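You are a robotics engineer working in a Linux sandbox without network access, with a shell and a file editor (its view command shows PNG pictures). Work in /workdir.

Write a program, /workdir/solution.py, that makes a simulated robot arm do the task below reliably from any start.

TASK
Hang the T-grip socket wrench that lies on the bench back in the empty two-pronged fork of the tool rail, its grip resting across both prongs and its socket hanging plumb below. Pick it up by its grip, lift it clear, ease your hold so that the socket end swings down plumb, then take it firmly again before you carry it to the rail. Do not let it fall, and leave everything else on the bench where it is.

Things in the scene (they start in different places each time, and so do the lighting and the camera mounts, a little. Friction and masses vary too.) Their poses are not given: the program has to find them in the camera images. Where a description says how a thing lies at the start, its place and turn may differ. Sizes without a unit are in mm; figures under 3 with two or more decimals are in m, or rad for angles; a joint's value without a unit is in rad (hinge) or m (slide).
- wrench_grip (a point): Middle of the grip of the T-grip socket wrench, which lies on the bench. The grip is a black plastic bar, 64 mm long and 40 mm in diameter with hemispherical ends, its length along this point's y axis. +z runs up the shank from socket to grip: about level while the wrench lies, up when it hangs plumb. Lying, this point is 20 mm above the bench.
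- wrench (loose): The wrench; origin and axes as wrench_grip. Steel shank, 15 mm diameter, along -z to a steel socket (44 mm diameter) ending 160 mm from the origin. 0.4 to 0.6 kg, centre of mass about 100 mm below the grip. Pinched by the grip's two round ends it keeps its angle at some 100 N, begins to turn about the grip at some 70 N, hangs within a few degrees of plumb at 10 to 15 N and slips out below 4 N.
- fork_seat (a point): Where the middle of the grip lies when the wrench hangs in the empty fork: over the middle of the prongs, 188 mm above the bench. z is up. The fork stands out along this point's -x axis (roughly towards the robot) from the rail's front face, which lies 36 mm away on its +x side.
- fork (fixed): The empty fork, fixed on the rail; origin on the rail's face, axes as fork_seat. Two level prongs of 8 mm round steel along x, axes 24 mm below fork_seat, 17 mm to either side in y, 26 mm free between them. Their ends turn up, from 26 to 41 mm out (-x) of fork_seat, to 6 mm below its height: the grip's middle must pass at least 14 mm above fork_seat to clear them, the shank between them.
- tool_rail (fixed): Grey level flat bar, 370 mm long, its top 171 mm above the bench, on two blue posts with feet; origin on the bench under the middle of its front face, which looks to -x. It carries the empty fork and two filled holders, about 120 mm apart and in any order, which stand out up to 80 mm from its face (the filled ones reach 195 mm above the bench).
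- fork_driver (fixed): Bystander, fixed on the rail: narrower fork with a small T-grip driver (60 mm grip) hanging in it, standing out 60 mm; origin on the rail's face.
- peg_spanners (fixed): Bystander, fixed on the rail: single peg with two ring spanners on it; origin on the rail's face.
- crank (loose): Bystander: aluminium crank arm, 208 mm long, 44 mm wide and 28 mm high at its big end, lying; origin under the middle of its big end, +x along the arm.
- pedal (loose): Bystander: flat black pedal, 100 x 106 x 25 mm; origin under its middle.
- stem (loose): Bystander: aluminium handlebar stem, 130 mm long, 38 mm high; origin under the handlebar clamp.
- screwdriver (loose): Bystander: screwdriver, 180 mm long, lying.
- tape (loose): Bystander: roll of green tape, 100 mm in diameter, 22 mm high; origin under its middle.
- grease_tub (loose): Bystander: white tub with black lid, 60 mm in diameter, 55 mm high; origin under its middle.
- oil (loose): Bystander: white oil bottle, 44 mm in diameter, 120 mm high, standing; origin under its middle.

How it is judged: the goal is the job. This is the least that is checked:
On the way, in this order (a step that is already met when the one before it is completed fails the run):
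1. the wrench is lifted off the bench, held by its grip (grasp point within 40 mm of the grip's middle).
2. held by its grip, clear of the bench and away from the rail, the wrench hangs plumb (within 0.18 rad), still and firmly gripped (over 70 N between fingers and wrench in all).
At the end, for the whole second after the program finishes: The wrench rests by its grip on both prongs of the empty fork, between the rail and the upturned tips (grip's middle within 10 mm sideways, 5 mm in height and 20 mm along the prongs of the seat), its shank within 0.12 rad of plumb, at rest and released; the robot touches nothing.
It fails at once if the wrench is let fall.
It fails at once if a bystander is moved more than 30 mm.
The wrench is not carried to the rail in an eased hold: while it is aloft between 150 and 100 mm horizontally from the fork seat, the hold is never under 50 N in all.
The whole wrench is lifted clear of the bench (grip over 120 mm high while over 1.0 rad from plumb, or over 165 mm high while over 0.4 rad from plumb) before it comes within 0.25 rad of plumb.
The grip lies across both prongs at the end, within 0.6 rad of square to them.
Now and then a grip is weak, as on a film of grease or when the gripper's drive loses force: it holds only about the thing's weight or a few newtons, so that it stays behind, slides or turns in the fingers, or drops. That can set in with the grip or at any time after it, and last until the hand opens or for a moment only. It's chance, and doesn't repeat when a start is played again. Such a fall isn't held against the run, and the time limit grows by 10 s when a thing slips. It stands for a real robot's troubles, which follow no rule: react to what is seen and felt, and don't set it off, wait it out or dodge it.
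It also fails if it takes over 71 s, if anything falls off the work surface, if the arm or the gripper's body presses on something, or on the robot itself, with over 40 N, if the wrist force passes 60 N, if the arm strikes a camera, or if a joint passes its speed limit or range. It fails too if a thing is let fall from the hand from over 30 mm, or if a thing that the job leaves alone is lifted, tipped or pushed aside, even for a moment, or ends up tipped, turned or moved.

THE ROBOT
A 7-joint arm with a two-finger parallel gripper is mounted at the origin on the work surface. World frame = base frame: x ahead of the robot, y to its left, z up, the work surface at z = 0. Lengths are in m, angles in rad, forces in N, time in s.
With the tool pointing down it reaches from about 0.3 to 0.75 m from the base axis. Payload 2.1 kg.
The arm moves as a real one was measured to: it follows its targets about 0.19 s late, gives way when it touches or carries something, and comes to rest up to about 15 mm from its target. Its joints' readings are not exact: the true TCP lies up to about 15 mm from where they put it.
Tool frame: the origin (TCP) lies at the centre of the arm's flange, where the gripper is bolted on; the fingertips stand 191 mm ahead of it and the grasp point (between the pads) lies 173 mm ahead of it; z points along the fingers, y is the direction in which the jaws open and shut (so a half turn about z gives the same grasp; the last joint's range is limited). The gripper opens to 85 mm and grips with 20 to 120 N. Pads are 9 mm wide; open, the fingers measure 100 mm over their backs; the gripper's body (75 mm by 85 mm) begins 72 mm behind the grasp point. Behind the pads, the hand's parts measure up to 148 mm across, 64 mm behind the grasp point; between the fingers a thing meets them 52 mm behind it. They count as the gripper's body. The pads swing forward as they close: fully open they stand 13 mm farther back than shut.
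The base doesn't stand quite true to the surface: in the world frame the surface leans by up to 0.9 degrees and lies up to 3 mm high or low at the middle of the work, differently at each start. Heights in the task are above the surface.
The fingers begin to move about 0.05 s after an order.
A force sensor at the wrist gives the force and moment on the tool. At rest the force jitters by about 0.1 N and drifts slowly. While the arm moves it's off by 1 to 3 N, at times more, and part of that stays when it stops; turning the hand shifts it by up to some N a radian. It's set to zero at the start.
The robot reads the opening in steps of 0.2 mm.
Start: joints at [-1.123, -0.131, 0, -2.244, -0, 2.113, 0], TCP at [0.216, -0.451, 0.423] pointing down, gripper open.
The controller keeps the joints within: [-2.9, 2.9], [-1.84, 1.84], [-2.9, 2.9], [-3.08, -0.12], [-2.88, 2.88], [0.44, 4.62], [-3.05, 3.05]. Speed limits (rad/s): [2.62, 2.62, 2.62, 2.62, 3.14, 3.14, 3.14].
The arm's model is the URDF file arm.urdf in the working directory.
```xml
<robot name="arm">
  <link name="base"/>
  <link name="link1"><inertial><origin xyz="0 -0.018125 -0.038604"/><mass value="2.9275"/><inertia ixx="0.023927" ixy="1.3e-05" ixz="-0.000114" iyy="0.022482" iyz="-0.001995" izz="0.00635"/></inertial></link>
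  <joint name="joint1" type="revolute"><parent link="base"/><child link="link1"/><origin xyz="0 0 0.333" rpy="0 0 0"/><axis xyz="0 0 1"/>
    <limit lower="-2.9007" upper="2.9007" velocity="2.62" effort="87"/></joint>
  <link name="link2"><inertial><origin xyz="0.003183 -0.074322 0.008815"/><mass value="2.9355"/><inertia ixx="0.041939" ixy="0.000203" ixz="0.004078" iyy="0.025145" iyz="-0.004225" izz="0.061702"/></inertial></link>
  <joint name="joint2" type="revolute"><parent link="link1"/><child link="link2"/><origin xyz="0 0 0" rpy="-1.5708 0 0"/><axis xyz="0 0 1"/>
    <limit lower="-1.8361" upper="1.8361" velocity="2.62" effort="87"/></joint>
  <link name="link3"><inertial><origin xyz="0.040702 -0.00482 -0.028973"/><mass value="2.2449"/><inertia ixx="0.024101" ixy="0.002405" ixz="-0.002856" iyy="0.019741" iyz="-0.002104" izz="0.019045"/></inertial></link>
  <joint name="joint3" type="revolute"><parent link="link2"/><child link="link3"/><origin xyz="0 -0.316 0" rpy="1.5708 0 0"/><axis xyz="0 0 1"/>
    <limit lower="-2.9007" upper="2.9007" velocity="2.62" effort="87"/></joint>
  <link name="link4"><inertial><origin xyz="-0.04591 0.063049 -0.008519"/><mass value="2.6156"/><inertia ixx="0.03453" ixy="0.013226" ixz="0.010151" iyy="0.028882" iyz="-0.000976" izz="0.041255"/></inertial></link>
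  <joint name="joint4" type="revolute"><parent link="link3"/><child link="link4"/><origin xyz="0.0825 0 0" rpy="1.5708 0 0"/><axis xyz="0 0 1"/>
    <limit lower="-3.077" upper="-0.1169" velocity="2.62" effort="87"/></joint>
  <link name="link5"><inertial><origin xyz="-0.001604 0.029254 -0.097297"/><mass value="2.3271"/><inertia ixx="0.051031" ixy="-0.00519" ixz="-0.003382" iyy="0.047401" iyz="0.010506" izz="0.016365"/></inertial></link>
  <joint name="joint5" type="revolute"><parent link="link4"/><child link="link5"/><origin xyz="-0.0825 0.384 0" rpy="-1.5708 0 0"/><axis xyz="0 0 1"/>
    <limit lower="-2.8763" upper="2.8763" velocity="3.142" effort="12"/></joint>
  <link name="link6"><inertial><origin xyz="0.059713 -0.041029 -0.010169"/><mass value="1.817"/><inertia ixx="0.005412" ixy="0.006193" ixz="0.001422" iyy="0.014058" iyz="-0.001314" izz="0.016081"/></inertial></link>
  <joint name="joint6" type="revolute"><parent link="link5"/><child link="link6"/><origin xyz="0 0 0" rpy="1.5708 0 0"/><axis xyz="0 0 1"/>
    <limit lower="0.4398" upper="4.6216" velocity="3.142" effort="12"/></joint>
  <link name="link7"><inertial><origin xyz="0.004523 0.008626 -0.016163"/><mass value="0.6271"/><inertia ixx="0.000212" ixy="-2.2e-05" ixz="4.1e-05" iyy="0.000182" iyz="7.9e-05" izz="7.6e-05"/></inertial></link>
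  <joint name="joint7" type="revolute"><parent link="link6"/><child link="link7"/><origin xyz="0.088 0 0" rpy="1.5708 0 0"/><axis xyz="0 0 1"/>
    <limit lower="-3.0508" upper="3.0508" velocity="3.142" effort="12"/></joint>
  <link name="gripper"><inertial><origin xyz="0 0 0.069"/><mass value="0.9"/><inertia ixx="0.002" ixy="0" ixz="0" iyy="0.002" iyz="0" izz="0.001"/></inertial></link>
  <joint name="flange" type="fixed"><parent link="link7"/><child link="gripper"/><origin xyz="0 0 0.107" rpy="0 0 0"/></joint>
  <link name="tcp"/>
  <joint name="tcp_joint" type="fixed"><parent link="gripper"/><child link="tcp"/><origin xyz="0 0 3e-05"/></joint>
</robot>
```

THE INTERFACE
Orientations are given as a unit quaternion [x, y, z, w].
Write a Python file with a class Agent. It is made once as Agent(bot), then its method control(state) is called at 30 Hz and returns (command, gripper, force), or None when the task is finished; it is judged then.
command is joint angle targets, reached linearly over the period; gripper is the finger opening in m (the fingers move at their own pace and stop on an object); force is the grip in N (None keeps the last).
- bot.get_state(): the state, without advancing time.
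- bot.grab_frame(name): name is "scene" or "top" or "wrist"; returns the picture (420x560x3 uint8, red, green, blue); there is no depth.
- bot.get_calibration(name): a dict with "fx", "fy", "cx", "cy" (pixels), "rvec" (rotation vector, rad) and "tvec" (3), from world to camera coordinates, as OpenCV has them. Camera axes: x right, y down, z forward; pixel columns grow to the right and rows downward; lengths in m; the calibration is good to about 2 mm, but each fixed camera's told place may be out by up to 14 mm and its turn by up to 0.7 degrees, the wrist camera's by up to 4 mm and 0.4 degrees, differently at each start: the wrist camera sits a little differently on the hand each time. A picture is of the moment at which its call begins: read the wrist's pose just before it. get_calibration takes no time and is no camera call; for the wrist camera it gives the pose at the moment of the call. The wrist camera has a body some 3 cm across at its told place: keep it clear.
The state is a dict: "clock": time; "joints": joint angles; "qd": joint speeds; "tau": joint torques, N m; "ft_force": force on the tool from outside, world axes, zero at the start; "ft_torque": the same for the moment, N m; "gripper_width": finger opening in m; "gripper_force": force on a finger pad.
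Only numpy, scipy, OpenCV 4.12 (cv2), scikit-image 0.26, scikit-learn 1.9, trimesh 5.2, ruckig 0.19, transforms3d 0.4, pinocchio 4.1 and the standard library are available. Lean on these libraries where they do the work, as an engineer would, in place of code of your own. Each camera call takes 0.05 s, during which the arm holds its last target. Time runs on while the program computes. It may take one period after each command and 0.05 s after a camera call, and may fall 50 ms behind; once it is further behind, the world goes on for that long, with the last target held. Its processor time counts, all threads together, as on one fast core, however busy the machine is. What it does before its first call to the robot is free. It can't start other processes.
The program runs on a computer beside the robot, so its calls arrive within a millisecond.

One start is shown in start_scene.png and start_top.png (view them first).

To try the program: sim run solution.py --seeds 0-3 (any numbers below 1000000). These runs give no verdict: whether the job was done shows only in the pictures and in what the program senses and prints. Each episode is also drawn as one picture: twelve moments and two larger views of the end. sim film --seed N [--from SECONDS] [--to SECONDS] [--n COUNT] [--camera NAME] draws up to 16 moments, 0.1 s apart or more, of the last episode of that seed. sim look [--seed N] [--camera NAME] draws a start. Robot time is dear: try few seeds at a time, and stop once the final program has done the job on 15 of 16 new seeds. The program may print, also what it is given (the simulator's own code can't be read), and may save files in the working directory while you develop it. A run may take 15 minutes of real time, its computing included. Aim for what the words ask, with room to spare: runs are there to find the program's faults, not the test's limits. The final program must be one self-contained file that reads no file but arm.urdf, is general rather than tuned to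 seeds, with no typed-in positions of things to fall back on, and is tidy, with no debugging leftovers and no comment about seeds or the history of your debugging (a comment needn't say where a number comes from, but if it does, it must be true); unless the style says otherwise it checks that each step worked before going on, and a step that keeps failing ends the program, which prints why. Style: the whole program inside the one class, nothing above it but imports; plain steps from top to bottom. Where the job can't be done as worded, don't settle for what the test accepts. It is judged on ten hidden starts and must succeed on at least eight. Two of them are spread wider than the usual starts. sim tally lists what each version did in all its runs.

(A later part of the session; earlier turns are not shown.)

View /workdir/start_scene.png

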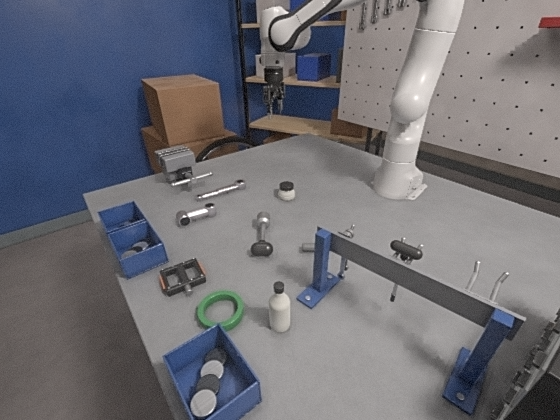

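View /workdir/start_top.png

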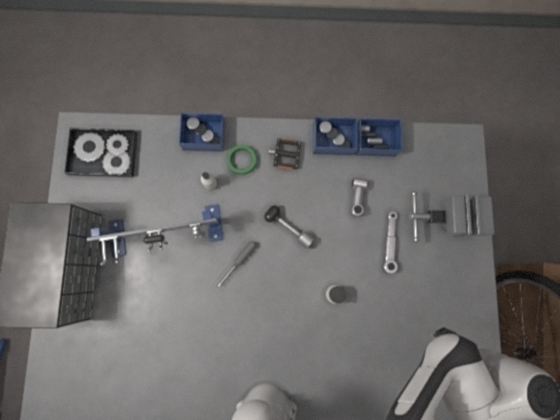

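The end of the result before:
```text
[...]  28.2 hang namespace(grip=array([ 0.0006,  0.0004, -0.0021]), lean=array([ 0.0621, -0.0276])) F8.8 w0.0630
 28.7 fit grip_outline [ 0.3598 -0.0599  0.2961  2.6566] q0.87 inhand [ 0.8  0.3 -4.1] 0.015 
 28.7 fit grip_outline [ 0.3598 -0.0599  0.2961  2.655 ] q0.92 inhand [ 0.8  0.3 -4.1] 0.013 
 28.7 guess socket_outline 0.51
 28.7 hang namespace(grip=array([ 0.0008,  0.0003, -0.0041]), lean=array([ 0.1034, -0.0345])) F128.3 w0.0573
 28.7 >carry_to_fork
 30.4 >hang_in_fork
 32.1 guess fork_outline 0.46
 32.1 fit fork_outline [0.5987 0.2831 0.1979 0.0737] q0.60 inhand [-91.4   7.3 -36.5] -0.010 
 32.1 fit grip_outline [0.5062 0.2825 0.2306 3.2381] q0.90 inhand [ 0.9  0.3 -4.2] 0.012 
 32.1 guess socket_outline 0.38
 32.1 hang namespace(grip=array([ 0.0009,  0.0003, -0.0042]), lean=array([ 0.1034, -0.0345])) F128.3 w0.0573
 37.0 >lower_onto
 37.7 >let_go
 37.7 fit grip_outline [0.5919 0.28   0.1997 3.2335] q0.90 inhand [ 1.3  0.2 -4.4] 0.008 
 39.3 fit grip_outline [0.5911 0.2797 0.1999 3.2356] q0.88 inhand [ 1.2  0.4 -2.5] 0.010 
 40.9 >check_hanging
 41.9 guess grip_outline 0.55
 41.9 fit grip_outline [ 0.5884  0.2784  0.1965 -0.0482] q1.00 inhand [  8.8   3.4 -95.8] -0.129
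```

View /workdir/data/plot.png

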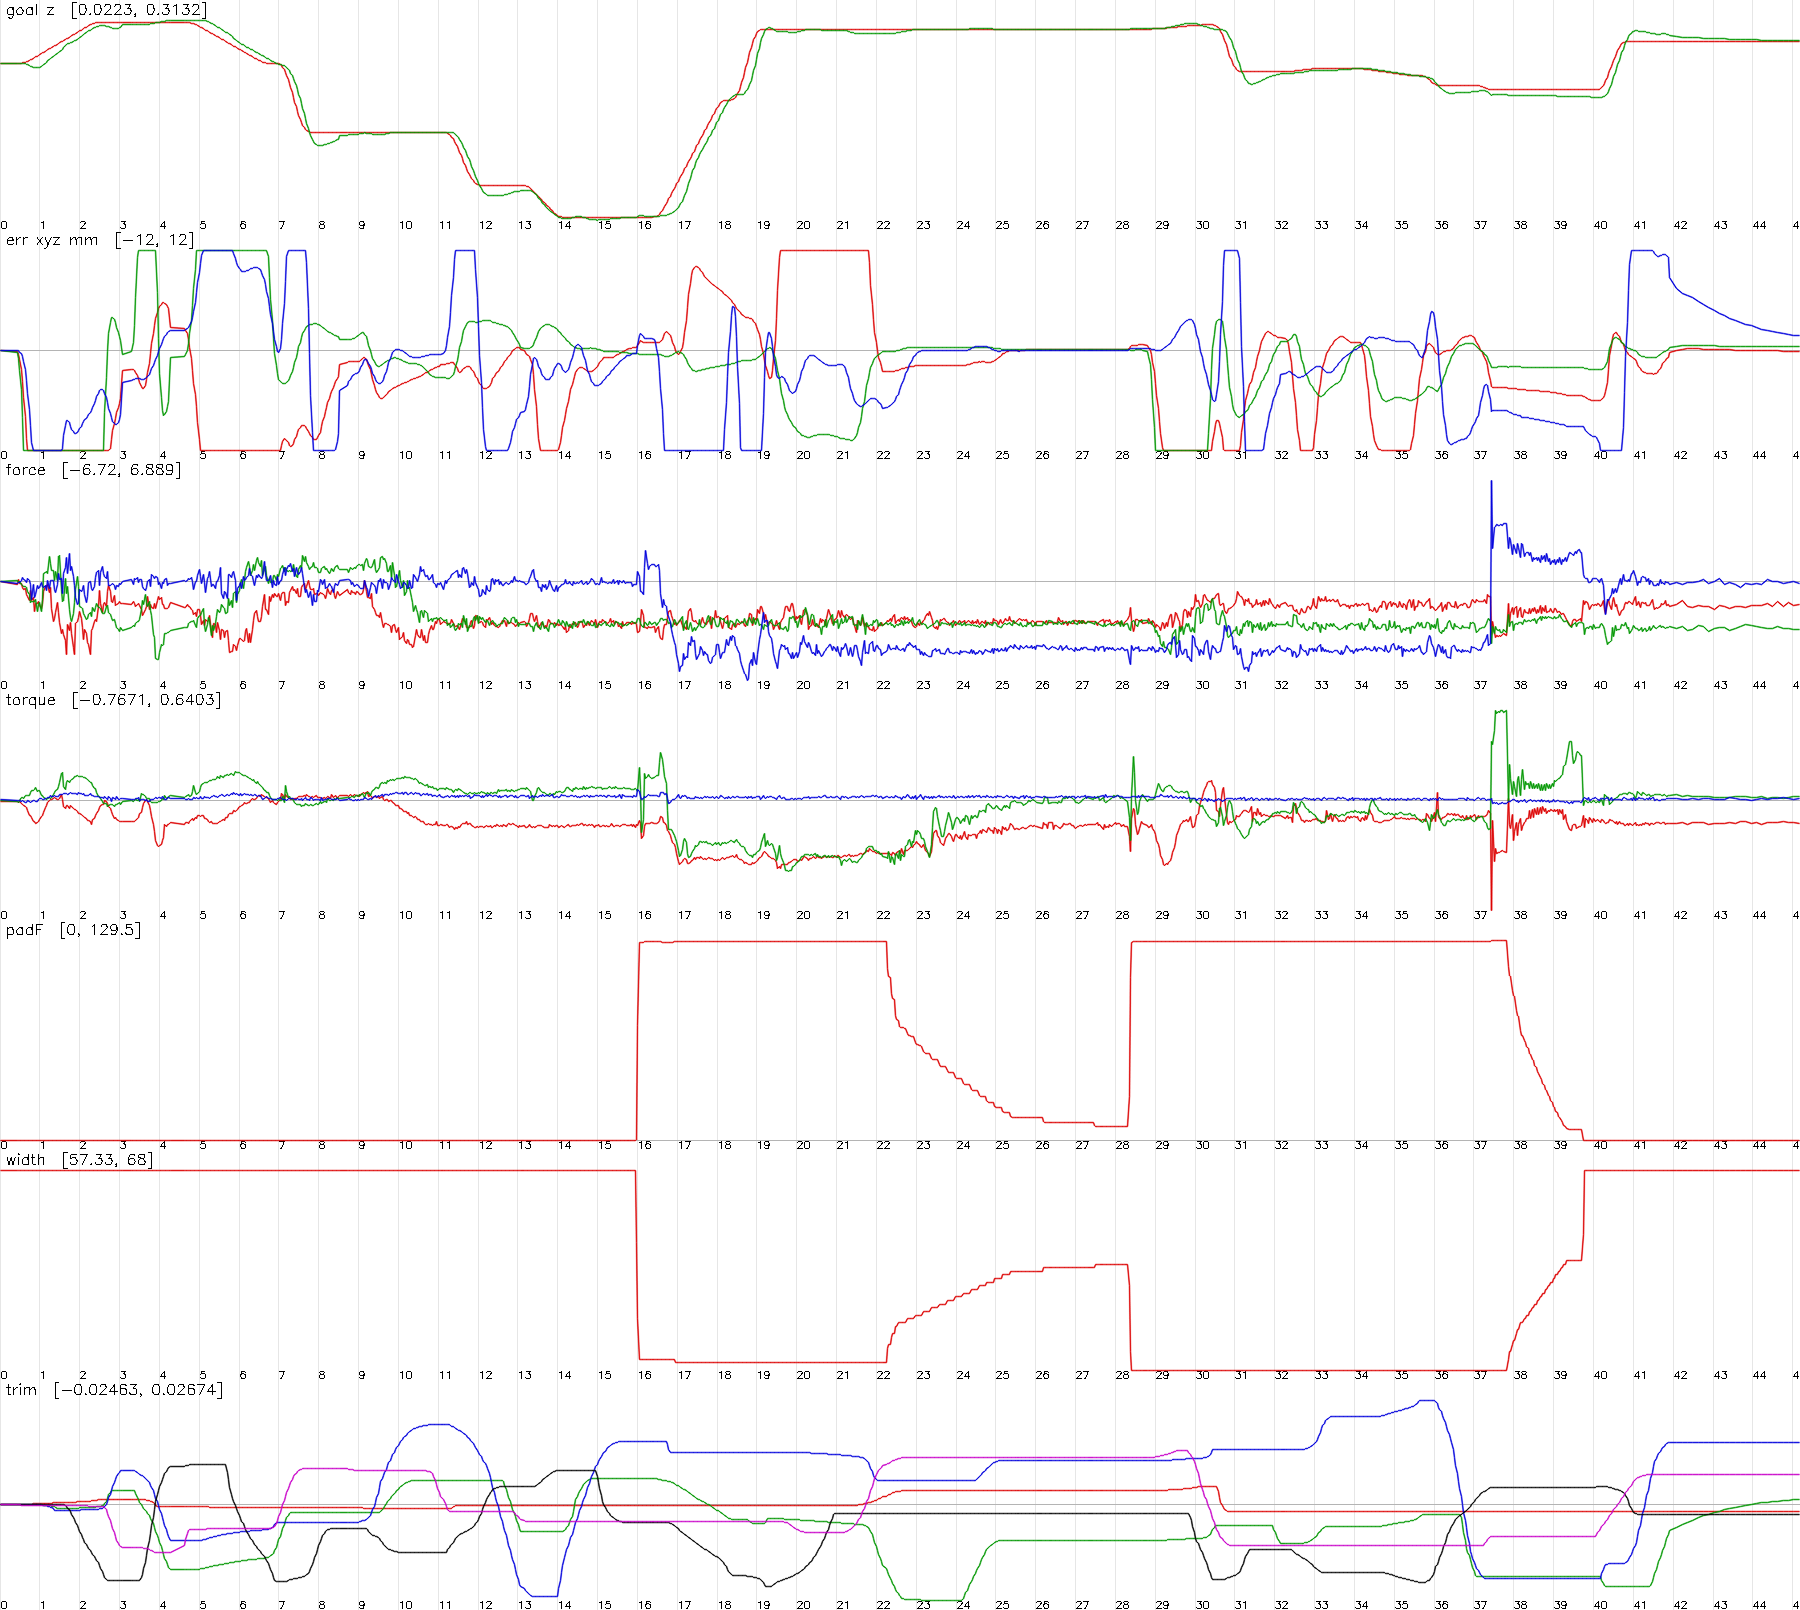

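View /workdir/data/sheet.png

```bash
cd /workdir; cat > dev/sway.py <<'E'
import pickle,cv2,numpy as np
fr=pickle.load(open('data/fr.pkl','rb'))
S=np.array([f[0] for f in fr]).astype(np.float32);S=np.array([cv2.GaussianBlur(s,(0,0),1) for s in S])
a=np.hstack([fr[0][0][...,::-1],np.clip(S[:12].std(0)*25,0,255).astype(np.uint8),np.clip(S[12:].std(0)*25,0,255).astype(np.uint8)])
cv2.imwrite('data/sway.png',a)
E
python dev/sway.py
```

View /workdir/data/sway.png

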